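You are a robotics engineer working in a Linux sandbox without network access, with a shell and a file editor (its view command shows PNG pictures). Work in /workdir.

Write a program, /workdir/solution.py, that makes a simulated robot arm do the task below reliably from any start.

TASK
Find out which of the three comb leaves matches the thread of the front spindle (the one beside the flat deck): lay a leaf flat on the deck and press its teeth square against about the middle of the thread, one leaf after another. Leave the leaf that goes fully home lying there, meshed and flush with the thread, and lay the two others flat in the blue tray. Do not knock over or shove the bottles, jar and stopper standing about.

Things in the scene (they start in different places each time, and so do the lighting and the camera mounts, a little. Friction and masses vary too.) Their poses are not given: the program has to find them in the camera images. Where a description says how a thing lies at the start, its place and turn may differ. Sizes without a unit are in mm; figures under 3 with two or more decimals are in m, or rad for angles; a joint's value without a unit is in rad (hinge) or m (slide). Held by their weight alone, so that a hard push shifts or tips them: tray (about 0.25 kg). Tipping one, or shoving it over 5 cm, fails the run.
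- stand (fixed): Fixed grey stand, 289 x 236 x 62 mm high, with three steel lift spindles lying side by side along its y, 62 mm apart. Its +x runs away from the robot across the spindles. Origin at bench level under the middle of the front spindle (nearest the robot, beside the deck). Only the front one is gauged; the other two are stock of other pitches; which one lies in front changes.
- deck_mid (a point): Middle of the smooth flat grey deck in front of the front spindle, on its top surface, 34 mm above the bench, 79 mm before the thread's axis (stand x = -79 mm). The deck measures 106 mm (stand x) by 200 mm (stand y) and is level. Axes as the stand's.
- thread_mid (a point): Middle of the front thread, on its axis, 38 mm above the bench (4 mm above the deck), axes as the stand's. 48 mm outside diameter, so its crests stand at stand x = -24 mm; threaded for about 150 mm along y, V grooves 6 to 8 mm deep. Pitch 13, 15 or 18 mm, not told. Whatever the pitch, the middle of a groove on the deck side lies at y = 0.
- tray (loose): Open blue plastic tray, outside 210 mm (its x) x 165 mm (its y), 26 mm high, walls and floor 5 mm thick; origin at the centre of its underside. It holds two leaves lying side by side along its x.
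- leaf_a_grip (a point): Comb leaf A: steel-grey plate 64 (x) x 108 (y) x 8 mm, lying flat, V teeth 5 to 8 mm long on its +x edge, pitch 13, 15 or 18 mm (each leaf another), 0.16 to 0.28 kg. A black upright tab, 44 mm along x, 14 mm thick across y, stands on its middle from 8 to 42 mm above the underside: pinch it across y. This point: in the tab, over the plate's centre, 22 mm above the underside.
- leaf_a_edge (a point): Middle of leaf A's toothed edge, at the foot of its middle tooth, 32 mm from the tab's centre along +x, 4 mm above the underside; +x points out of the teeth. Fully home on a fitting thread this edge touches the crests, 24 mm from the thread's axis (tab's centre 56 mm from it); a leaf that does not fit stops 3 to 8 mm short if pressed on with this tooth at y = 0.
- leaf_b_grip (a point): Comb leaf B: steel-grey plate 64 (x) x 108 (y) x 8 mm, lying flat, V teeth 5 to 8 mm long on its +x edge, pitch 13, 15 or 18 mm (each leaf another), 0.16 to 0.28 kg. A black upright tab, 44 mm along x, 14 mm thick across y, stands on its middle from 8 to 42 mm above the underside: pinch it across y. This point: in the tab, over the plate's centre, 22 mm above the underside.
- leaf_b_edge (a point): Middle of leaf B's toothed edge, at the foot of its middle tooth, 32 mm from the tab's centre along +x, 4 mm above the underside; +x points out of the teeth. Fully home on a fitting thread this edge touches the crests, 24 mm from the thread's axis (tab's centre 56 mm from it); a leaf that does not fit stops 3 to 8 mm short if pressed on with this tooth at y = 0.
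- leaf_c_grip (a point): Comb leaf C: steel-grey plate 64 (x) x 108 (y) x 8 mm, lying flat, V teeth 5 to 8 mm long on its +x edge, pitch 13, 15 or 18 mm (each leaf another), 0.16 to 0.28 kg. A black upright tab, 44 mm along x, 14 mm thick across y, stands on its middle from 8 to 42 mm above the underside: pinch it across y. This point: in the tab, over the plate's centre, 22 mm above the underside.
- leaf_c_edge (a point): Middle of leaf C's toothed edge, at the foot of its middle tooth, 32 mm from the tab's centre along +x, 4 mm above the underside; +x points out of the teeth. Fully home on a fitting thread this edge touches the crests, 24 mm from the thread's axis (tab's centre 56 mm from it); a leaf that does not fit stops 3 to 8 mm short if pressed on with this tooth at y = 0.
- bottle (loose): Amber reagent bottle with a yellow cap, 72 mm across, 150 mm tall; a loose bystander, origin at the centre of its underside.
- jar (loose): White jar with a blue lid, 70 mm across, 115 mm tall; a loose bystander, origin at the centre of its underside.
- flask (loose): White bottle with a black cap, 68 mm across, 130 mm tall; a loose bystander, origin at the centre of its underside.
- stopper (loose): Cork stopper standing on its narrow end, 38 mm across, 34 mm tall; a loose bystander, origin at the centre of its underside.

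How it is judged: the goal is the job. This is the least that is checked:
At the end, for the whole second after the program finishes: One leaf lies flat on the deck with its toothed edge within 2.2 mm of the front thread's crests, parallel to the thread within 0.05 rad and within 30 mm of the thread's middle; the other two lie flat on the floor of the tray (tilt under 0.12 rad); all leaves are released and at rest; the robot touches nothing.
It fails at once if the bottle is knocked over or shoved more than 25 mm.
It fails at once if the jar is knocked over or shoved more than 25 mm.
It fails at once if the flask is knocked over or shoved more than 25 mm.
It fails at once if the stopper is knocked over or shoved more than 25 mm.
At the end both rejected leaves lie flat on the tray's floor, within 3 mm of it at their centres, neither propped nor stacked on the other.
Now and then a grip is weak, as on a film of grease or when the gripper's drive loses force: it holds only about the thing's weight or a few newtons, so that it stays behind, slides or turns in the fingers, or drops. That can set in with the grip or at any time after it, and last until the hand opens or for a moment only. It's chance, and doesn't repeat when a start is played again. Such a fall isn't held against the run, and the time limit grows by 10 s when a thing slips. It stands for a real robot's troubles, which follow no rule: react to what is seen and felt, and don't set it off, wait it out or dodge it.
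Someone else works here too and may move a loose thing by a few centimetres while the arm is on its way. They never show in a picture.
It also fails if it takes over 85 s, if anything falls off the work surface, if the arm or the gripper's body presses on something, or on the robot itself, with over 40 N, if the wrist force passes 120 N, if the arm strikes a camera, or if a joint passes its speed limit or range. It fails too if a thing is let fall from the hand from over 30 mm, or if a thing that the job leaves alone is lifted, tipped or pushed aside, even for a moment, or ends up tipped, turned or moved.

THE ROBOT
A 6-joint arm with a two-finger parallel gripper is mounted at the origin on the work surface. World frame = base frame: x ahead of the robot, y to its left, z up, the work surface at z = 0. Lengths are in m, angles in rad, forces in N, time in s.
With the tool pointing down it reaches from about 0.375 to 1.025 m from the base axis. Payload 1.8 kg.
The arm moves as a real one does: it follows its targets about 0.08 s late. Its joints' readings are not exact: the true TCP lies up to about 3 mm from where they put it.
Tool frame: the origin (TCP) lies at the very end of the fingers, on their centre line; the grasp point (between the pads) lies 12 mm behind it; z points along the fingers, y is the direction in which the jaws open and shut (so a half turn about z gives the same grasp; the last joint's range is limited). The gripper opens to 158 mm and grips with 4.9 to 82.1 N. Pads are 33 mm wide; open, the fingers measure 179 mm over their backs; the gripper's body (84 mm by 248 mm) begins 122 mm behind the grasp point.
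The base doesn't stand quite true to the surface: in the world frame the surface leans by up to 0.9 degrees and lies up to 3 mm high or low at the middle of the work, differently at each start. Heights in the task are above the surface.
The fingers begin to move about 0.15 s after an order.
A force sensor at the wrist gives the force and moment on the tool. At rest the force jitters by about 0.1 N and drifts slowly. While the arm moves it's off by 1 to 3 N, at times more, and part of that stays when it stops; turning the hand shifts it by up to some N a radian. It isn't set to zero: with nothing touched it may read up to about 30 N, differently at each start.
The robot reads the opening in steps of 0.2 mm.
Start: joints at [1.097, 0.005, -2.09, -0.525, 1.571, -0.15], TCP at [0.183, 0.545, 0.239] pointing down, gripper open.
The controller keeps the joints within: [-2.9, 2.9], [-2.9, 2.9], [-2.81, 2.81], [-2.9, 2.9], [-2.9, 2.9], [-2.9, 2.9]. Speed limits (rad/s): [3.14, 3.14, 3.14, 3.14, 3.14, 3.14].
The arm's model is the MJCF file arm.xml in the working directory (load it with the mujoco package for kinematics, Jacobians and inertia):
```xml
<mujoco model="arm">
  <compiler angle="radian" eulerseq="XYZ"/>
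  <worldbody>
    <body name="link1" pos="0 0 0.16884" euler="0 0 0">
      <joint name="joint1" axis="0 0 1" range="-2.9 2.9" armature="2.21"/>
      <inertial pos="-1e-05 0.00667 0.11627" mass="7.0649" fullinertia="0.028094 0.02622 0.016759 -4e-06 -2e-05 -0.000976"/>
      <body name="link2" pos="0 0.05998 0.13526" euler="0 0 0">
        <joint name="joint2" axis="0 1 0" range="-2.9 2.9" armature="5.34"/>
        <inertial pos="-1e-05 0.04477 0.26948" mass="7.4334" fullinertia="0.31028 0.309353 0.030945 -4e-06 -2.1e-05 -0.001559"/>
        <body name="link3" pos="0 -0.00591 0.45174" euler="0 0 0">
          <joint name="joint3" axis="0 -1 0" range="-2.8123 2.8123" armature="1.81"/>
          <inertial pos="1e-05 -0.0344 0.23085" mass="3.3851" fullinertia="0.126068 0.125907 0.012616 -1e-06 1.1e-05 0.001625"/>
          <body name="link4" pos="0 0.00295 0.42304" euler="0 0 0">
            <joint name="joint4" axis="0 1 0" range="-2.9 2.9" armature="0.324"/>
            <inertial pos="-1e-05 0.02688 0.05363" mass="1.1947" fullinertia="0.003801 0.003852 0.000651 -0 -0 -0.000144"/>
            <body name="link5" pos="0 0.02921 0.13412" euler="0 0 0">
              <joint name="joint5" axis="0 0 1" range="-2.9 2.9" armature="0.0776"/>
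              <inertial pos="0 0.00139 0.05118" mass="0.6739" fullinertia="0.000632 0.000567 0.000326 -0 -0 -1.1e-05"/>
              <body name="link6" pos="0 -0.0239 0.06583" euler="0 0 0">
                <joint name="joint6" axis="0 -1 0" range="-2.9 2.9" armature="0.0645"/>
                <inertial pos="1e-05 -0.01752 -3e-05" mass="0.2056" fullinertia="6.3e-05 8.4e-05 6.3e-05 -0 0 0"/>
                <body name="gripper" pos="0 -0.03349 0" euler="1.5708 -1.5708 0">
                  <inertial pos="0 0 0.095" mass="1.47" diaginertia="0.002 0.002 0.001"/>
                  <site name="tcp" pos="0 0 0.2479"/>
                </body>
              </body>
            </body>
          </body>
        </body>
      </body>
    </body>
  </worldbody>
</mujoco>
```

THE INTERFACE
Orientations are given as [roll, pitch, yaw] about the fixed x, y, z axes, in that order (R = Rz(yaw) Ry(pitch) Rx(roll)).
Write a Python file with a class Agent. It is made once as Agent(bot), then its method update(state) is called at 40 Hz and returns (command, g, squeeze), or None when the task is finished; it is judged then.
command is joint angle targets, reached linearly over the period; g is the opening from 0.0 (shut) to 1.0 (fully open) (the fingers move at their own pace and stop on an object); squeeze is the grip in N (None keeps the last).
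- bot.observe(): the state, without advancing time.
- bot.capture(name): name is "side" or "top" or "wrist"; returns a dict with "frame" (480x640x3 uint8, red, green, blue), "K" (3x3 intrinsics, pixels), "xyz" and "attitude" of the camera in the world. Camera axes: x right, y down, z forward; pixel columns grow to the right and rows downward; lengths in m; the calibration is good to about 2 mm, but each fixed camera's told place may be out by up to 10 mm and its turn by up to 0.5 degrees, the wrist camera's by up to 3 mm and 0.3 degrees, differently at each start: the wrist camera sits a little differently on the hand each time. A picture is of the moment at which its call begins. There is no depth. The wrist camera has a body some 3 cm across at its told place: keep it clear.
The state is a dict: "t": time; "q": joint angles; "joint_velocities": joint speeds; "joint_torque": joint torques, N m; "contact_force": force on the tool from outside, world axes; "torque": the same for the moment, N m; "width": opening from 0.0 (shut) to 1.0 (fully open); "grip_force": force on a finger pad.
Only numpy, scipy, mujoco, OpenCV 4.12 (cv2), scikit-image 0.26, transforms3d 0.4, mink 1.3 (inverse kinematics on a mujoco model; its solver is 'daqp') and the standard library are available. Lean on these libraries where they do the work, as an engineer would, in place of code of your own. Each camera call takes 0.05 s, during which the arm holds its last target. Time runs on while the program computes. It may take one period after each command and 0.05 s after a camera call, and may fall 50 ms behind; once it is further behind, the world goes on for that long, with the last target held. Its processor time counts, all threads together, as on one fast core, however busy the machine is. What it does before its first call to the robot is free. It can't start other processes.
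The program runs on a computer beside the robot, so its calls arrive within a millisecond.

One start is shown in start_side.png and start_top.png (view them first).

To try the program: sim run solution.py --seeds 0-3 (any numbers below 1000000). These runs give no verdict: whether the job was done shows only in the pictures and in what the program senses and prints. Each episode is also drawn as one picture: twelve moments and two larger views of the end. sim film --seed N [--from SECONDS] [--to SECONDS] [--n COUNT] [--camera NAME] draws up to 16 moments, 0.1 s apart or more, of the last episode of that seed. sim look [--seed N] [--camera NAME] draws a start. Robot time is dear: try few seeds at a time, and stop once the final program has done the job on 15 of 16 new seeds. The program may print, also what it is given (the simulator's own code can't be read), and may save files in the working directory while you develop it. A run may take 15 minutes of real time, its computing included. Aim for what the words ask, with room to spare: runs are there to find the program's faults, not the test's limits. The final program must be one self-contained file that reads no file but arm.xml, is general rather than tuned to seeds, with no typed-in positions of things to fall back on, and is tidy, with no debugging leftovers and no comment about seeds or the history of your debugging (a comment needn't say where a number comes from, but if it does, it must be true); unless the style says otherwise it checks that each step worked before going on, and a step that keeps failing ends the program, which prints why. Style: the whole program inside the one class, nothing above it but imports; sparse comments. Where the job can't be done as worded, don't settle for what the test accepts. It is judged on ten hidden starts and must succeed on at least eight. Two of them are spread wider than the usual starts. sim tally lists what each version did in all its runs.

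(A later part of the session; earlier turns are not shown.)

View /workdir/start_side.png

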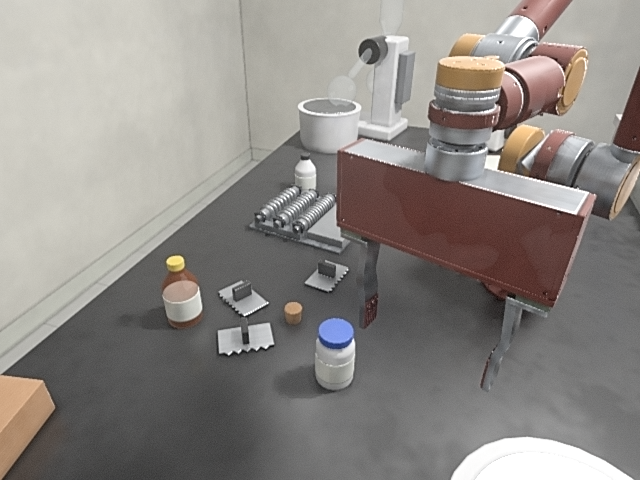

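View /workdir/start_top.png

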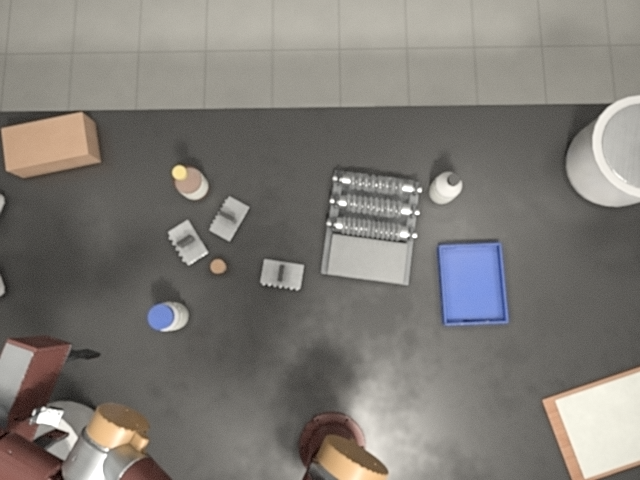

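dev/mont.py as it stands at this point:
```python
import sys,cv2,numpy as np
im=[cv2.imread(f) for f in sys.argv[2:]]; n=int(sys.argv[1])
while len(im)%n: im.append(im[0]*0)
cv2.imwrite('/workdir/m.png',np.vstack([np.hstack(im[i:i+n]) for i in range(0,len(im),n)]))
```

```bash
cd /workdir; cat > solution.py <<'E'
from types import SimpleNamespace

import cv2
import mink
import mujoco
import numpy as np
from scipy.spatial.transform import Rotation


class Agent:
    """Gauges the front thread with each comb leaf, leaves the match home and trays the others.

    A pose is [x, y, z, roll, pitch, yaw]. The hand frame is the tool frame turned z-up; a leaf
    is always held with its teeth along the hand's +x, in sight of the wrist camera.
    """

    class Failure(Exception):
        """The job cannot go on."""

    class Retry(Exception):
        """The present leaf has to be found and picked up afresh."""

    DT = 0.025
    PITCHES = (13, 15, 18)
    STROKE = 0.158
    AJAR = 0.05
    SQUEEZE = 60.0
    WRIST_LIMIT = 2.84
    DECK_Z = 0.034
    FLOOR_Z = 0.005
    GRIP_Z = 0.020
    TRAVEL_Z = 0.10
    HIGH_Z = 0.21
    HOME_X = -0.056
    LAY_X = -0.072
    SLOTS_X = (0.045, -0.051)
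    PRESS = 10.0
    HOME_GAP = 0.0015
    TRIES = 5
    FLAT = (0, 1, 2, 5)
    FLIP = np.diag([1.0, -1.0, -1.0, 1.0])

    def __init__(self, bot):
        cv2.setNumThreads(1)
        self.bot = bot
        model = mujoco.MjModel.from_xml_path("arm.xml")
        self.config = mink.Configuration(model)
        self.reach_task = mink.FrameTask("tcp", "site", 1.0, 1.0)
        self.joint_limit = mink.ConfigurationLimit(model, min_distance_from_limits=0.03)
        self.combs = {pitch: self.comb_outline(pitch) for pitch in self.PITCHES}
        self.plate = self.outline(self.rectangle(-0.0335, 0.0335, 0.054, 0.008))
        self.stand_edges = self.outline(
            self.rectangle(-0.132, -0.026, 0.100, self.DECK_Z),
            [(-0.12, -0.118, 0.01), (-0.03, -0.118, 0.01)],
            [(-0.03, 0.118, 0.01), (-0.12, 0.118, 0.01)])
        self.stand_shape = self.outline(
            self.rectangle(-0.132, 0.157, 0.118, 0.02), [(-0.026, -0.1, 0.02), (-0.026, 0.1, 0.02)])
        self.tray_rim = self.outline(self.rectangle(-0.105, 0.105, 0.0825, 0.026))
        self.leaves = {}
        self.stowed = {}
        self.bystanders = {}
        self.stand = self.tray = self.held = self.match = None
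        self.state = bot.observe()
        self.q = np.array(self.state["q"])
        self.target = self.hand()
        self.opening = self.STROKE
        self.steps = self.job()

    def update(self, state):
        self.state = state
        try:
            next(self.steps)
        except StopIteration:
            return None
        except self.Failure as why:
            self.say(f"giving up: {why}")
            return None
        return self.q, self.opening / self.STROKE, self.SQUEEZE

    def say(self, text):
        print(f"{self.state['t']:5.1f} s  {text}")

    # The job

    def job(self):
        spots = self.survey()
        yield from self.scan(self.PITCHES, spots)
        likely = yield from self.inspect_stand()
        # The leaf that looks right goes last: once one lies home, the deck is taken.
        order = sorted(self.leaves, key=lambda p: (p == likely, np.linalg.norm(self.leaves[p] [:2] - self.stand[:2])))
        for pitch in order:
            yield from self.handle(pitch, pitch == likely)
        if self.match is None:
            raise self.Failure("no leaf went fully home")
        self.say(f"done: the {self.match} mm leaf matches the thread")

    def handle(self, pitch, likely):
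        rejected = self.match is not None
        for _ in range(self.TRIES):
            try:
                yield from self.pick(pitch)
                if not rejected:
                    if (yield from self.gauge(pitch)):
                        yield from self.leave_home(pitch)
                        return
                    if likely or len(self.stowed) == 2:
                        raise self.Retry("it should fit but stopped short")
                    rejected = True
                    yield from self.withdraw(pitch)
                yield from self.stow(pitch)
                return
            except self.Retry as why:
                self.say(f"{pitch} mm leaf: {why}")
                yield from self.recover(pitch)
        raise self.Failure(f"the {pitch} mm leaf kept going wrong")

    def recover(self, pitch):
        if self.held is not None:
            self.leaves[pitch] = self.compose(self.hand(), self.held)
            if self.gripping():
                yield from self.touch_down(0.12, 0.04)
        yield from self.release()
        yield from self.rise()
        last = self.leaves.pop(pitch)
        seen = self.spot_leaf(self.look(), pitch, last)
        if seen is None:
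            yield from self.scan([pitch], [last[:2], self.target[:2]])
        else:
            self.leaves[pitch] = seen

    def scan(self, wanted, spots):
        """Looks down on the given spots, then along the reachable bench, until the leaves are found."""
        sweep = [0.6 * np.array([np.cos(a), np.sin(a)]) for a in np.linspace(0.9, -0.9, 5)]
        for spot in [*spots, *sweep]:
            yield from self.overlook(spot, 0.25)
            view = self.look()
            for pitch, pose in self.find_leaves(view, spot, 0.3).items():
                if pitch in wanted:
                    self.leaves[pitch] = pose
            if all(pitch in self.leaves for pitch in wanted):
                return
        raise self.Failure("a leaf is nowhere to be seen")

    def overlook(self, spot, height):
        bearing = np.arctan2(spot[1], spot[0])
        radius = np.clip(np.hypot(*spot) - 0.11, 0.40, 0.85)
        yield from self.travel([radius * np.cos(bearing), radius * np.sin(bearing), height, 0, 0, bearing])
        yield from self.settle()

    def inspect_stand(self):
        yield from self.travel(self.compose(self.stand, [-0.11, 0, 0.14, 0, 0, 0]))
        self.opening = self.AJAR
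        yield from self.settle()
        view = self.look()
        rough = self.search(view, view.grey, self.stand_edges, self.stand, 0.035, np.arange(-3, 4) * 0.025, 0.002)
        self.stand = rough[0][1]
        self.locate_stand(view, (6, 4, 2, 2))
        likely = self.thread_pitch(view)
        self.say(f"the thread looks like {likely} mm")
        return likely

    def pick(self, pitch):
        self.opening = self.AJAR
        for _ in range(4):
            grip = self.grip_pose(self.leaves[pitch])
            yield from self.travel([*grip[:2], max(self.TRAVEL_Z, grip[2] + 0.05), 0, 0, grip[5]])
            yield from self.settle()
            before = self.leaves[pitch]
            seen = self.spot_leaf(self.look(), pitch, before)
            if seen is None:
                raise self.Retry("not where it was last seen")
            self.leaves[pitch] = seen
            grip = self.grip_pose(seen)
            if np.linalg.norm(grip[:2] - self.target[:2]) < 0.012 and abs(grip[5] - self.target[5]) < 0.15:
                break
        else:
            raise self.Retry("cannot line up with it")
        yield from self.move(self.compose(grip, [0, 0, 0.035, 0, 0, 0]), guard=12.0)
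        yield from self.move(grip, speed=0.1, guard=12.0)
        yield from self.settle(0.15)
        pose, score = self.fit(self.look(), self.combs[pitch], seen)
        if score < 0.35 or np.linalg.norm(pose[:2] - seen[:2]) > 0.005:
            raise self.Retry("it moved under the hand")
        yield from self.close()
        self.held = self.relative(self.hand(), pose) * [1, 0, 1, 0, 0, 0]
        self.check_hold(self.look(), pitch, 0.008)
        yield from self.lift(pitch)

    def grip_pose(self, leaf):
        grip = self.compose(leaf, [0, 0, self.GRIP_Z, 0, 0, 0])
        if "bottle" in self.bystanders:
            cap = self.relative(grip, [*self.bystanders["bottle"][:2], 0, 0, 0, 0])
            if abs(cap[0]) < 0.09 and abs(cap[1]) < 0.17:
                # A higher pinch keeps the gripper's body above the bottle's cap.
                grip[2] += 0.008
        # Where the wrist cannot turn far enough, the closing jaws square the leaf up.
        ahead = self.shoulder(grip)
        grip[5] = ahead + np.clip(self.wrap(grip[5] - ahead), -self.WRIST_LIMIT, self.WRIST_LIMIT)
        return grip

    def lift(self, pitch):
        yield from self.rise()
        yield from self.settle(0.1)
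        self.check_hold(self.look(), pitch)

    def gauge(self, pitch):
        """Lays the held leaf on the deck, presses it on the thread and tells whether it went home."""
        def laid(height):
            return self.hand_for(self.compose(self.stand, [self.LAY_X, 0, self.DECK_Z + height, 0, 0, 0]))

        yield from self.travel(laid(0.04))
        for height in (0.04, 0.008):
            yield from self.move(laid(height), speed=0.12, guard=8.0)
            yield from self.settle()
            view = self.look()
            self.check_hold(view, pitch)
            self.locate_stand(view)
        yield from self.move(laid(0.006))
        rest = yield from self.touch_down(0.02)
        if rest is None:
            raise self.Retry("no deck felt under it")
        yield from self.press(rest)
        gap, offset, turn = self.mesh(pitch)
        self.say(f"{pitch} mm leaf pressed: {gap * 1e3:.1f} mm short, {offset * 1e3:.1f} mm along, {turn:.3f} rad")
        yield from self.comply(rest, 1.5, 0.4)
        if abs(turn) > 0.04:
            raise self.Retry("not pressed on square")
        return gap < self.HOME_GAP

    def press(self, rest):
        firm = 0.0
        for _ in range(int(4.0 / self.DT)):
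            push = self.comply_step(rest, self.PRESS)
            yield
            firm += self.DT if push > 0.7 * self.PRESS else 0.0
            if firm > 0.7:
                return
            if self.relative(self.stand, self.compose(self.hand(), self.held))[0] > self.HOME_X + 0.005:
                break
        raise self.Retry("it gave way in the fingers")

    def comply(self, rest, push, seconds):
        for _ in range(int(seconds / self.DT)):
            self.comply_step(rest, push)
            yield

    def comply_step(self, rest, push):
        """Admittance: pushes at the thread, bears lightly on the deck and yields sideways."""
        axes = self.matrix(self.stand)[:3, :3]
        force = axes.T @ (self.state["contact_force"] - rest)
        speed = np.clip((force + [push, 0, -2.0]) * [0.0016, 0.0012, 0.0012], -0.014, 0.014)
        self.command(self.target + np.r_[axes @ speed * self.DT, 0, 0, 0])
        return -force[0]

    def mesh(self, pitch):
        """Gap to the crests, offset along the thread and turn of the leaf on the deck, from one picture."""
        view = self.look()
        self.locate_stand(view)
        guess = self.leaves[pitch] if self.held is None else self.compose(self.hand(), self.held)
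        guess = np.r_[guess[:2], self.stand[2] + self.DECK_Z, 0, 0, guess[5]]
        pose, score = self.fit(view, self.combs[pitch], guess, free=(0, 1, 5))
        if score < 0.3:
            raise self.Retry("cannot make it out on the deck")
        self.leaves[pitch] = pose
        x, y, _, _, _, turn = self.relative(self.stand, pose)
        return self.HOME_X - x, y, turn

    def leave_home(self, pitch):
        yield from self.release()
        yield from self.move(self.target + [0, 0, 0.035, 0, 0, 0])
        yield from self.settle()
        gap, offset, turn = self.mesh(pitch)
        self.say(f"{pitch} mm leaf let go: {gap * 1e3:.1f} mm short, {offset * 1e3:.1f} mm along, {turn:.3f} rad")
        if gap > self.HOME_GAP or abs(turn) > 0.025:
            raise self.Retry("it did not stay home")
        self.match = pitch
        yield from self.rise()

    def withdraw(self, pitch):
        yield from self.move(self.compose(self.target, [-0.012, 0, 0.003, 0, 0, 0]))
        yield from self.lift(pitch)

    def stow(self, pitch):
        slot = self.SLOTS_X[len(self.stowed)]

        def over(height):
            return self.hand_for(self.compose(self.tray, [slot, 0, self.FLOOR_Z + height, 0, 0, 0]))

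        for height in (0.075, 0.035):
            for _ in range(3):
                yield from self.travel(over(height)) if height > 0.05 else self.move(over(height), guard=8.0)
                yield from self.settle()
                view = self.look()
                self.check_hold(view, pitch)
                self.locate_tray(view)
                if np.linalg.norm(over(height)[:2] - self.target[:2]) < 0.01:
                    break
        yield from self.move(over(0.03))
        yield from self.move(over(0.008), speed=0.08, guard=6.0)
        yield from self.touch_down(0.022)
        self.leaves[pitch] = self.compose(self.hand(), self.held)
        yield from self.release()
        yield from self.rise()
        yield from self.settle(0.15)
        view = self.look()
        self.locate_tray(view)
        pose = self.spot_leaf(view, pitch, self.leaves[pitch])
        if pose is None:
            raise self.Retry("not seen in the tray")
        x, y, z, roll, tilt, turn = self.relative(self.tray, pose)
        self.say(f"{pitch} mm leaf in the tray at {x * 1e3:.0f}, {y * 1e3:.0f}, {z * 1e3:.0f} mm, {turn:.2f} rad")
        if abs(x - slot) > 0.012 or abs(y) > 0.018 or z > 0.014 or np.hypot(roll, tilt) > 0.1:
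            raise self.Retry("not flat in its place in the tray")
        self.stowed[pitch] = self.leaves[pitch] = pose

    # The gripper

    def gripping(self):
        return 0.010 < self.state["width"] * self.STROKE < 0.018

    def close(self):
        self.opening = 0.0
        for _ in range(int(1.2 / self.DT)):
            yield
            if self.gripping() and self.state["grip_force"] > 0.5 * self.SQUEEZE:
                break
        yield from self.pause(0.1)
        if not self.gripping():
            raise self.Retry("the jaws did not close on its tab")

    def release(self):
        self.held = None
        self.opening = self.AJAR
        for _ in range(int(1.0 / self.DT)):
            yield
            if self.state["width"] * self.STROKE > 0.8 * self.AJAR:
                return
        raise self.Failure("the jaws do not open")

    def check_hold(self, view, pitch, slack=0.004):
        expected = self.compose(view.hand, self.held)
        pose, score = self.fit(view, self.combs[pitch], expected)
        if not self.gripping() or score < 0.3 or np.linalg.norm(pose[:3] - expected[:3]) > slack:
            raise self.Retry("it slipped in the fingers")
        self.held = self.relative(view.hand, pose) * [1, 1, 1, 0, 0, 1]

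    def hand_for(self, leaf):
        return self.pose(self.matrix(leaf) @ np.linalg.inv(self.matrix(self.held)))

    # Motion

    def hand(self):
        self.config.update(self.state["q"])
        pose = self.pose(self.config.get_transform_frame_to_world("tcp", "site").as_matrix() @ self.FLIP)
        return self.unwind(pose)

    def shoulder(self, pose):
        """The hand's yaw with the last joint at zero; the arm's plane passes beside the base axis."""
        return np.arctan2(pose[1], pose[0]) - np.arcsin(0.0623 / np.hypot(pose[0], pose[1]))

    def unwind(self, pose):
        ahead = self.shoulder(pose)
        return np.r_[pose[:5], ahead + self.wrap(pose[5] - ahead)]

    def command(self, pose):
        self.target = pose
        self.reach_task.set_target(mink.SE3.from_matrix(self.matrix(pose) @ self.FLIP))
        self.config.update(self.q)
        for _ in range(2):
            step = mink.solve_ik(self.config, [self.reach_task], 1.0, "daqp", 1e-6, limits=[self.joint_limit])
            self.config.integrate_inplace(step, 1.0)
        self.q = self.q + np.clip(self.config.q - self.q, -2.7 * self.DT, 2.7 * self.DT)

    def arc(self, goal, bulge, u):
        """Poses at fractions u of the way to the goal, swinging about the base."""
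        start, u = self.target, np.asarray(u)[:, None]
        ends = np.array([[np.hypot(p[0], p[1]), np.arctan2(p[1], p[0]), *p[2:]] for p in (start, goal)])
        path = ends[0] + u * (ends[1] - ends[0])
        radius = path[:, 0] + 4 * bulge * (u * (1 - u))[:, 0]
        return np.c_[radius * np.cos(path[:, 1]), radius * np.sin(path[:, 1]), path[:, 2:]]

    def move(self, goal, speed=0.3, bulge=0.0, guard=None):
        goal = self.unwind(np.asarray(goal, float))
        way = self.arc(goal, bulge, np.linspace(0, 1, 9))
        length = np.linalg.norm(np.diff(way[:, :3], axis=0), axis=1).sum()
        turn = abs(goal[5] - self.shoulder(goal) - way[0, 5] + self.shoulder(way[0]))
        turn += 2 * np.abs(goal[3:5] - way[0, 3:5]).sum()
        seconds = max(1.57 * length / speed, 2.0 * length ** 0.5, 1.57 * turn / 2.3, 0.7 * turn ** 0.5, 0.05)
        count = int(np.ceil(seconds / self.DT))
        rest = np.array(self.state["contact_force"])
        for pose in self.arc(goal, bulge, 0.5 - 0.5 * np.cos(np.pi * np.arange(1, count + 1) / count)):
            self.command(pose)
            yield
            if self.held is not None and not self.gripping():
                lost = self.compose(self.hand(), self.held)
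                yield from self.brake()
                self.held = self.relative(self.hand(), lost)
                raise self.Retry("it fell from the fingers")
            if guard and self.state["contact_force"][2] - rest[2] > guard:
                self.command(self.hand())
                yield from self.pause(0.15)
                return

    def brake(self):
        drift = (self.target - self.hand()) * self.DT / 0.08
        for share in np.linspace(0.9, 0, 8):
            self.command(self.target + share * drift)
            yield

    def rise(self):
        if self.target[2] < self.TRAVEL_Z - 0.005:
            yield from self.move([*self.target[:2], self.TRAVEL_Z, 0, 0, self.target[5]])

    def travel(self, goal):
        """Goes low round the tall bystanders, off the low things if it can; else over the top."""
        goal = self.unwind(np.asarray(goal, float))
        speed = 0.7 if self.held is None else 0.45
        low = [(*pose[:2], 0.05) for pose in self.leaves.values()
               if min(np.linalg.norm(pose[:2] - end[:2]) for end in (self.target, goal)) > 0.04]
        low += [(*self.compose(self.stand, [x, y, 0, 0, 0, 0])[:2], 0.04)
                for x in (0.02, 0.1) for y in (-0.09, 0, 0.09)]
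        low += [spot for name, spot in self.bystanders.items() if name == "stopper"]
        tall = [spot for name, spot in self.bystanders.items() if name != "stopper"]
        options = []
        for bulge in (0.0, -0.04, 0.04, -0.08, 0.08, -0.12):
            way = self.arc(goal, bulge, np.linspace(0, 1, 25))
            if bulge and np.hypot(way[:, 0], way[:, 1]).min() < 0.39:
                continue
            room = self.clearance(way, tall) if len(tall) == 3 else np.zeros(len(way)) - 1
            room[way[:, 2] > self.HIGH_Z - 0.01] = 1.0
            if room.min() > max(0.01, min(0.04, room[0] - 0.003, room[-1] - 0.003)):
                over = (self.clearance(way, low) < 0.01).mean() if self.held is not None else 0.0
                options.append((abs(bulge) + 0.5 * over, bulge))
        if np.linalg.norm(goal[:2] - self.target[:2]) < 0.015 and abs(goal[5] - self.target[5]) < 0.2:
            yield from self.move(goal)
        elif options:
            yield from self.move(goal, speed, min(options)[1])
        else:
            for pose in (self.target, goal):
                yield from self.move([*pose[:2], max(pose[2], self.HIGH_Z), 0, 0, pose[5]], speed)
            yield from self.move(goal)

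    @staticmethod
    def clearance(way, discs):
        """For each pose, the distance from a leaf under the hand to the nearest (x, y, radius) disc."""
        discs = np.array(discs)
        apart = ((discs[:, 0] + 1j * discs[:, 1]) - (way[:, :1] + 1j * way[:, 1:2])) * np.exp(-1j * way[:, 5:])
        outside = np.hypot(np.maximum(abs(apart.real) - 0.04, 0), np.maximum(abs(apart.imag) - 0.054, 0))
        return (outside - discs[:, 2]).min(axis=1)

    def touch_down(self, depth, speed=0.015):
        """Lowers the leaf until something bears it; returns the force read in free air, or None."""
        readings = []
        for _ in range(5):
            yield
            readings.append(self.state["contact_force"])
        rest = np.mean(readings, axis=0)
        for _ in range(int(depth / speed / self.DT)):
            self.command(self.target - [0, 0, speed * self.DT, 0, 0, 0])
            yield
            if self.state["contact_force"][2] - rest[2] > 3.0:
                self.command(self.target + [0, 0, speed * 0.06, 0, 0, 0])
                return rest
        return None

    def pause(self, seconds):
        for _ in range(round(seconds / self.DT)):
            yield

    def settle(self, seconds=0.25):
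        yield from self.pause(seconds)
        for _ in range(12):
            if np.abs(self.state["joint_velocities"]).max() < 0.03:
                return
            yield

    # Finding things

    def survey(self):
        """Finds everything roughly from above; returns spots from which to look for the leaves."""
        view = self.look("top")
        middle = np.array([0.55, 0, 0, 0, 0, 0])
        score, self.stand = self.search(view, view.grey, self.stand_shape, middle, (0.4, 0.55),
                                        np.arange(-0.8, 0.81, 0.05), 0.006)[0]
        if score < 0.3:
            raise self.Failure("the stand is not in sight")
        hue, saturation, value = cv2.split(cv2.cvtColor(view.frame, cv2.COLOR_RGB2HSV))
        blue = (abs(hue - 113.0) < 12) & (saturation > 60) & (value > 60)
        tray = self.blob(view, blue, 0.026, (0.165, 0.21))
        if tray is None:
            raise self.Failure("the tray is not in sight")
        bearing = np.arctan2(tray[1], tray[0])
        self.tray = np.array([*tray[:2], 0, 0, 0, bearing + self.wrap(2 * (tray[2] - bearing)) / 2])
        yellow = (abs(hue - 27.0) < 7) & (saturation > 70) & (value > 120)
        cork = (abs(hue - 13.0) < 7) & (saturation > 50) & (value > 70)
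        for name, mask, height, across, radius in (("bottle", yellow, 0.15, 0.036, 0.036),
                                                   ("jar", blue, 0.115, 0.062, 0.035),
                                                   ("stopper", cork, 0.034, 0.038, 0.019)):
            spot = self.blob(view, mask, height, (across, across))
            if spot is not None:
                self.bystanders[name] = (*spot[:2], radius)
        self.hide(view, self.stand, (-0.14, 0.165), (-0.135, 0.135), (0, 0.06))
        self.hide(view, self.tray, (-0.11, 0.11), (-0.088, 0.088), (0, 0.026))
        for name, height in (("bottle", 0.15), ("jar", 0.115)):
            if name in self.bystanders:
                self.hide(view, [*self.bystanders[name][:2], 0, 0, 0, 0], (-0.035, 0.035), (-0.035, 0.035), (0, height))
        found = self.search(view, view.grey, self.plate, middle, (0.4, 0.7), np.arange(24) * np.pi / 24, 0.004, 3)
        for _, pose in found:
            self.hide(view, pose, (-0.042, 0.042), (-0.06, 0.06), (0, 0.008))
        ring = self.outline([(0.034 * np.cos(a), 0.034 * np.sin(a), 0.06) for a in np.linspace(0, 2 * np.pi, 25)])
        score, flask = self.search(view, view.grey, ring, middle, (0.4, 0.6), [0.0], 0.004)[0]
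        if score > 0.5:
            self.bystanders["flask"] = (*flask[:2], 0.042)
        spots = [pose[:2] for _, pose in found]
        return [np.mean(spots, axis=0), *spots]

    def blob(self, view, mask, height, size):
        """Centre and long-side direction of the patch of colour nearest to the given size."""
        mask = cv2.morphologyEx(mask.astype(np.uint8), cv2.MORPH_OPEN, np.ones((3, 3)))
        back = np.linalg.inv(view.P @ [[1, 0, 0], [0, 1, 0], [0, 0, height], [0, 0, 1]])
        best, least = None, 0.3
        for contour in cv2.findContours(mask, cv2.RETR_EXTERNAL, cv2.CHAIN_APPROX_SIMPLE)[0]:
            centre, sides, angle = cv2.minAreaRect(cv2.perspectiveTransform(contour.astype(np.float32), back))
            misfit = np.abs(np.sort(sides) / size - 1).max()
            if misfit < least and 0.25 < np.hypot(*centre) < 1.1:
                best, least = (*centre, np.radians(angle) + (sides[0] < sides[1]) * np.pi / 2), misfit
        return best

    def find_leaves(self, view, spot, reach, height=0.0, count=5):
        """Poses of the leaves seen around a spot, by pitch."""
        found = {}
        centre = np.array([*spot, height, 0, 0, 0])
        for _, rough in self.search(view, view.grey, self.plate, centre, reach,
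                                    np.arange(30) * np.pi / 30, 0.003, count):
            rough = self.fit(view, self.plate, rough, (5, 3))[0]
            trials = [(*self.fit(view, self.combs[pitch], self.compose(rough, [shift, 0, 0, 0, 0, turn]), (3, 2, 2)), pitch)
                      for pitch in self.PITCHES for shift, turn in ((-0.0015, 0), (0.0015, np.pi))]
            pose, score, pitch = max(trials, key=lambda trial: trial[1])
            if score > max(0.5, found.get(pitch, (0,))[0]):
                found[pitch] = (score, pose)
        return {pitch: pose for pitch, (_, pose) in found.items()}

    def spot_leaf(self, view, pitch, guess):
        pose, score = self.fit(view, self.combs[pitch], guess, (8, 5, 3, 2, 2))
        if score > 0.6:
            return pose
        return self.find_leaves(view, guess[:2], 0.08, np.clip(guess[2], 0, self.DECK_Z), 2).get(pitch)

    def locate_stand(self, view, spans=(4, 2, 2)):
        pose, score = self.fit(self.past_leaf(view), self.stand_edges, self.stand, spans)
        if score < 0.3:
            raise self.Failure("cannot make out the deck")
        self.stand = pose

    def thread_pitch(self, view):
        y, angle = np.meshgrid(np.arange(-0.066, 0.0661, 0.001), np.linspace(-1.0, 1.0, 15))
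        points = np.stack([0.022 * np.sin(angle), y, 0.038 + 0.022 * np.cos(angle)], axis=-1)
        rows = self.sample(view.grey, self.project(view, self.stand, points))
        rows -= rows.mean(axis=1, keepdims=True)
        return max(self.PITCHES, key=lambda pitch: np.abs(rows @ np.exp(2e3j * np.pi * y[0] / pitch)).sum())

    def locate_tray(self, view):
        view = self.past_leaf(view)
        red, _, blue = cv2.split(view.frame.astype(np.float32))
        view.grey = cv2.GaussianBlur(np.clip(250 * (blue - red) / (blue + 10), 0, 110), (0, 0), 0.8)
        rough = self.search(view, view.grey, self.tray_rim, self.tray, 0.07, np.arange(-8, 9) * 0.04, 0.003)[0][1]
        pose, score = self.fit(view, self.tray_rim, rough, (6, 3, 2))
        if score < 0.5:
            raise self.Failure("cannot make out the tray")
        self.tray = pose

    # Pictures

    def look(self, camera="wrist"):
        self.state = self.bot.observe()
        shot = self.bot.capture(camera)
        frame = np.ascontiguousarray(shot["frame"])
        grey = cv2.GaussianBlur(cv2.cvtColor(frame, cv2.COLOR_RGB2GRAY).astype(np.float32), (0, 0), 0.7)
        view = SimpleNamespace(frame=frame, grey=grey, hand=self.hand(), clear=np.zeros(grey.shape, np.float32),
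                               P=shot["K"] @ np.linalg.inv(self.matrix([*shot["xyz"], *shot["attitude"]]))[:3])
        view.clear[3:-3, 3:-3] = 1
        if camera == "wrist":
            view.clear[345:] = 0  # the gripper's body
            half = self.state["width"] * self.STROKE / 2
            for side in (-1, 1):
                self.hide(view, view.hand, (-0.018, 0.018), (side * (half - 0.002), side * (half + 0.016)), (0, 0.06))
                self.hide(view, view.hand, (-0.018, 0.018), (side * half, side * (half + 0.022)), (0.04, 0.11))
        return view

    def hide(self, view, pose, xs, ys, zs):
        corners = self.project(view, pose, np.array([(x, y, z) for x in xs for y in ys for z in zs]))
        cv2.fillConvexPoly(view.clear, cv2.convexHull(corners.round().astype(np.int32)), 0)

    def past_leaf(self, view):
        view = SimpleNamespace(**{**vars(view), "clear": view.clear.copy()})
        for pose in self.leaves.values() if self.held is None else [self.compose(view.hand, self.held)]:
            self.hide(view, pose, (-0.036, 0.044), (-0.058, 0.058), (0, 0.008))
        return view

    def project(self, view, pose, points):
        camera = view.P @ self.matrix(pose)
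        image = points @ camera[:, :3].T + camera[:, 3]
        return image[..., :2] / image[..., 2:]

    @staticmethod
    def sample(image, pixels):
        return cv2.remap(image, pixels.astype(np.float32), None, cv2.INTER_LINEAR)

    def search(self, view, image, outline, centre, reach, turns, cell, count=1):
        """Best matches (score, pose) of a bright shape's outline around a pose, on a level plane."""
        points, normals = outline
        margin = int(np.hypot(points[:, 0], points[:, 1]).max() / cell) + 2
        half = (np.broadcast_to(reach, 2) / cell).astype(int)
        corner = centre[:2] - (half + margin) * cell
        plane = view.P @ [[cell, 0, corner[0]], [0, cell, corner[1]], [0, 0, centre[2] + points[0, 2]], [0, 0, 1]]
        flat, clear = (cv2.warpPerspective(layer, plane, tuple(2 * (half + margin) + 1),
                                           flags=cv2.INTER_LINEAR | cv2.WARP_INVERSE_MAP)
                       for layer in (image, view.clear))
        flat = cv2.GaussianBlur(flat, (0, 0), 0.8)
        slope = np.dstack([cv2.Sobel(flat, -1, 1, 0), cv2.Sobel(flat, -1, 0, 1)]) / 8
        slope *= (cv2.erode(clear, np.ones((3, 3))) / np.sqrt((slope ** 2).sum(axis=2) + 36))[..., None]
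        scores = []
        for turn in turns:
            axes = self.matrix([0, 0, 0, 0, 0, centre[5] + turn])[:2, :3]
            cells = (points @ axes.T / cell).round().astype(int) + margin
            template = np.zeros((2 * margin + 1, 2 * margin + 1, 2), np.float32)
            np.add.at(template, (cells[:, 1], cells[:, 0]), -normals @ axes.T / len(points))
            scores.append(cv2.matchTemplate(slope, template, cv2.TM_CCORR))
        scores = np.array(scores)
        best, found = scores.max(axis=0), []
        for _ in range(count):
            _, score, _, (i, j) = cv2.minMaxLoc(best)
            shift = (np.array([i, j]) - half) * cell
            found.append((score, centre + [*shift, 0, 0, 0, turns[scores[:, j, i].argmax()]]))
            cv2.circle(best, (i, j), int(0.06 / cell), -1.0, -1)
        return found

    def fit(self, view, outline, pose, spans=(5, 3, 2, 2), free=FLAT):
        """Pulls an outline onto the picture's edges, searching spans of pixels; returns pose and score."""
        points, normals = outline
        pose, free = np.array(pose, float), list(free)
        for span in (*spans, 0):
            pixels = self.project(view, pose, points)
            out = self.project(view, pose, points + 0.001 * normals) - pixels
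            out /= np.linalg.norm(out, axis=1, keepdims=True)
            clear = self.sample(view.clear, pixels[None])[0]
            if clear.mean() < 0.25:
                return pose, 0.0
            if not span:
                break
            steps = np.arange(-span - 1, span + 1.1, 0.5)
            profile = self.sample(view.grey, pixels[:, None] + steps[:, None] * out[:, None])
            slope = profile[:, :-2] - profile[:, 2:]
            slope = np.maximum(slope, -0.4 * slope)
            peak = (slope[:, 1:-1] * np.exp(-0.5 * (steps[2:-2] / span) ** 2)).argmax(axis=1) + 1
            left, top, right = (slope[np.arange(len(peak)), peak + k] for k in (-1, 0, 1))
            error = steps[peak + 1] + np.clip(0.25 * (right - left) / np.maximum(2 * top - left - right, 1e-3), -0.5, 0.5)
            trust = clear * top ** 2 / (top ** 2 + 25)
            jacobian = np.stack([((self.project(view, pose + 1e-5 * np.eye(6)[k], points) - pixels) * out).sum(axis=1)
                                 for k in free], axis=1) / 1e-5
            change = np.zeros(len(free))
            for _ in range(4):
                weighted = jacobian.T * trust / (1 + ((error - jacobian @ change) / (0.3 * span)) ** 2)
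                change = np.linalg.solve(weighted @ jacobian + 1e3 * np.eye(len(free)), weighted @ error)
            pose[free] += change
        steps = 0.7 * np.array([[[1, 0], [-1, 0], [0, 1], [0, -1]]])
        near = self.sample(view.grey, pixels[:, None] + steps)
        slope = near[:, ::2] - near[:, 1::2]
        along = (slope * out).sum(axis=1) ** 2 / ((slope ** 2).sum(axis=1) + 25)
        return pose, float(along @ clear / clear.sum())

    # Geometry

    @staticmethod
    def rectangle(back, front, half, z):
        return [(back, -half, z), (front, -half, z), (front, half, z), (back, half, z), (back, -half, z)]

    def comb_outline(self, pitch):
        depth = (pitch / 2 - 1.2) / 1e3
        teeth = int((0.054 - depth) * 1e3 // pitch)
        edge = [(0.032 + (k == 0) * depth, tooth * pitch / 1e3 + k * depth, 0.008)
                for tooth in range(-teeth, teeth + 1) for k in (-1, 0, 1)]
        plate = self.rectangle(-0.032, 0.032, 0.054, 0.008)
        return self.outline(plate[:2] + edge + plate[2:])

    @staticmethod
    def outline(*lines):
        """Points and outward normals along anticlockwise polylines."""
        points, normals = [], []
        for line in map(np.array, lines):
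            for start, end in zip(line, line[1:]):
                length = np.linalg.norm(end - start)
                count = int(length / 0.0024) if length > 0.004 else 0
                points += [start + (end - start) * (k + 1) / (count + 1) for k in range(count)]
                normals += [np.cross(end - start, [0, 0, 1]) / length] * count
        return np.array(points), np.array(normals)

    @staticmethod
    def matrix(pose):
        matrix = np.eye(4)
        matrix[:3, :3] = Rotation.from_euler("xyz", pose[3:]).as_matrix()
        matrix[:3, 3] = pose[:3]
        return matrix

    @staticmethod
    def pose(matrix):
        return np.r_[matrix[:3, 3], Rotation.from_matrix(matrix[:3, :3]).as_euler("xyz")]

    def compose(self, frame, pose):
        return self.pose(self.matrix(frame) @ self.matrix(pose))

    def relative(self, frame, pose):
        return self.pose(np.linalg.inv(self.matrix(frame)) @ self.matrix(pose))

    @staticmethod
    def wrap(angle):
        return (angle + np.pi) % (2 * np.pi) - np.pi
E
cat > dev/off.py <<'E'
import sys,pickle,time,numpy as np,cv2
sys.path.insert(0,'/workdir')
from solution import Agent
np.set_printoptions(precision=4,suppress=True,linewidth=200)
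class Bot:
    def __init__(s,c=None,w=.3): s.set(c,w)
    def set(s,c,w=.3): s.c=c; s.w=c.get('width',w) if c else w
    def observe(s): return dict(t=0,q=s.c['q'] if s.c and 'q' in s.c else np.array([1.097,0.005,-2.09,-0.525,1.571,-0.15]),width=s.w)
    def capture(s,n): return s.c
def draw(A,v,items,scale=1):
    im=(v.frame[...,::-1]*(0.6+0.4*v.clear[...,None])).astype(np.uint8)
    im=cv2.resize(im,None,fx=scale,fy=scale,interpolation=cv2.INTER_CUBIC)
    for o,p in items:
        for u in A.project(v,p,o[0]):
            x,y=np.round((u+.5)*scale-.5).astype(int)
            if abs(x)<5000 and abs(y)<5000: cv2.circle(im,(int(x),int(y)),0 if scale<2 else 1,(0,0,255),-1)
    return im
def mont(im,n,f='/workdir/m.png'):
    im=list(im)
    while len(im)%n: im.append(im[0]*0)
    cv2.imwrite(f,np.vstack([np.hstack(im[i:i+n]) for i in range(0,len(im),n)]))
E
cat > dev/t1.py <<'E'
from off import *
p1,_=pickle.load(open('data/e1.pkl','rb')); p2,_=pickle.load(open('data/e2.pkl','rb'))
b=Bot(p1['top']); A=Agent(b); t=time.time(); print(A.survey(),time.time()-t,A.stand,A.tray,A.bystanders)
ims=[]
b.set(p1['ov']); v=A.look(); t=time.time(); f=A.find_leaves(v,[.46,.32],.3); print(f,time.time()-t)
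ims.append(draw(A,v,[(A.combs[k],x) for k,x in f.items()]))
b.set(p1['d20']); v=A.look(); A.stand=A.search(v,v.grey,A.stand_edges,A.stand,.035,np.arange(-3,4)*.025,.002)[0][1]; A.locate_stand(v,(6,4,2,2)); print(A.stand,A.thread_pitch(v))
ims.append(draw(A,v,[(A.stand_edges,A.stand)]))
for n,pitch,g in [('B',15,[.3445,.332,0,0,0,-.36]),('A',13,[.5605,.165,0,0,0,2.76])]:
    A.held=None
    for k in ['hover','low']:
        b.set(p2[n+k]); v=A.look(); g,s=A.fit(v,A.combs[pitch],g,(8,5,3,2,2)); print(n,k,g,s)
    ims.append(draw(A,v,[(A.combs[pitch],g)]))
    A.held=A.relative(v.hand,g)*[1,0,1,0,0,0]
    for k in ['grip','lift','over','down','press','tray','traydown']:
        if n+k not in p2: continue
        b.set(p2[n+k],.0875); v=A.look(); g,s=A.fit(v,A.combs[pitch],A.compose(v.hand,A.held)); A.held=A.relative(v.hand,g)*[1,1,1,0,0,1]; print(n,k,A.held,s)
        it=[(A.combs[pitch],g)]
        if k in('over','down','press'):
            A.locate_stand(v); print('   stand',A.stand,A.fit(A.past_leaf(v),A.stand_edges,A.stand)[1],A.relative(A.stand,g), A.mesh(pitch)); it.append((A.stand_edges,A.stand))
        if 'tray' in k: t=time.time();A.locate_tray(v); print('   tray',A.tray,time.time()-t); it.append((A.tray_rim,A.tray))
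        if k in('over','press','tray'): ims.append(draw(A,v,it))
mont(ims,3)
E
python dev/t1.py
```

View /workdir/m.png

```text
[array([0.4687, 0.3267]), array([0.57 , 0.168]), array([0.358, 0.336]), array([0.478, 0.476])] 0.49852585792541504 [ 0.694 -0.138  0.     0.     0.    -0.2  ] [ 0.505  -0.3789  0.      0.      0.      0.0865] {'bottle': (0.7395230531692505, 0.4178920388221741, 0.036), 'jar': (0.2055281698703766, 0.33497118949890137, 0.035), 'stopper': (0.540183961391449, 0.35182785987854004, 0.019), 'flask': (np.float64(0.7180000000000001), np.float64(-0.324), 0.042)}
{13: array([0.5602, 0.1671, 0.009 , 0.    , 0.    , 2.7642]), 18: array([ 0.4673,  0.4652,  0.0193,  0.    ,  0.    , -2.7869]), 15: array([ 0.3506,  0.3293,  0.0119,  0.    ,  0.    , -0.3748])} 0.36102914810180664
[ 0.6884 -0.123   0.0022  0.      0.     -0.1885] 15
B hover [ 0.3484  0.3293  0.0067  0.      0.     -0.3706] 0.9377350453718626
B low [ 0.3482  0.3293  0.0057  0.      0.     -0.3695] 0.9198519796164443
B grip [ 0.0047 -0.0009 -0.0116  0.      0.     -0.0033] 0.9502866804109461
B lift [ 0.0046 -0.0009 -0.0118 -0.     -0.     -0.0039] 0.9486367324494237
B over [ 0.004  -0.0009 -0.0131  0.     -0.     -0.0062] 0.8932830440209701
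   stand [ 0.6888 -0.126   0.0021  0.      0.     -0.1856] 0.5987445135746258 [-0.0714 -0.0095  0.0597  0.0001  0.0003 -0.0073] (np.float64(0.019730946753041594), np.float64(-0.005951080135250647), np.float64(-0.09320247317884922))
B down [ 0.0042 -0.001  -0.0126  0.      0.     -0.0035] 0.9310207625486498
   stand [ 0.6883 -0.1271  0.0019  0.      0.     -0.1874] 0.5180247343285954 [-0.0684 -0.0089  0.0334  0.0005 -0.0058 -0.0034] (np.float64(0.012367401883128064), np.float64(-0.008894210632114168), np.float64(-0.0036500764264070017))
B press [ 0.0034 -0.0009 -0.0124  0.      0.     -0.0021] 0.8508524519863877
   stand [ 0.6882 -0.1272  0.0018  0.      0.     -0.1879] 0.5423023074025101 [-0.0572 -0.0088  0.0335  0.0034 -0.0044 -0.0001] (np.float64(0.0012808497423007423), np.float64(-0.008809187598527392), np.float64(-0.0005011174944589697))
B tray [ 0.0025 -0.0007 -0.0101  0.      0.     -0.0032] 0.9469733465620523
   tray [ 0.5034 -0.3814  0.0044  0.      0.      0.0938] 0.050310611724853516
B traydown [ 0.0029 -0.0007 -0.0099  0.      0.     -0.003 ] 0.9573414499129437
   tray [ 0.5034 -0.3816  0.0018  0.      0.      0.0914] 0.0574491024017334
A hover [0.5615 0.1672 0.0063 0.     0.     2.7641] 0.9488822984166387
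A low [0.5619 0.1676 0.0055 0.     0.     2.7667] 0.9158461630835331
A grip [-0.0005 -0.0013 -0.0126 -0.      0.     -0.0007] 0.9428078077351573
A lift [-0.0006 -0.0012 -0.013   0.     -0.     -0.0029] 0.9398588125813978
A over [-0.0014 -0.0011 -0.0137  0.     -0.     -0.0017] 0.9049233073875148
   stand [ 0.6887 -0.1259  0.002   0.      0.     -0.1855] 0.6074659363027199 [-0.0765 -0.0098  0.0593 -0.0003 -0.0001 -0.0027] (np.float64(0.026627149544022392), np.float64(-0.005487591546950278), np.float64(-0.052172509353071744))
A down [-0.0012 -0.001  -0.0134 -0.     -0.     -0.002 ] 0.9334801881008701
   stand [ 0.6881 -0.127   0.002   0.      0.     -0.1878] 0.566886876112791 [-0.0737 -0.0087  0.0342  0.0005 -0.0055 -0.001 ] (np.float64(0.01777957376031441), np.float64(-0.008755066086104123), np.float64(-0.0010049247321594636))
A press [-0.0017 -0.0009 -0.0133  0.      0.     -0.0008] 0.905128156362643
   stand [ 0.6882 -0.1271  0.0015  0.      0.     -0.1879] 0.5546456355645356 [-0.0596 -0.0104  0.0343  0.0005 -0.0031 -0.0007] (np.float64(0.0035974240208372296), np.float64(-0.010448723646621721), np.float64(-0.0005576234165592742))
```

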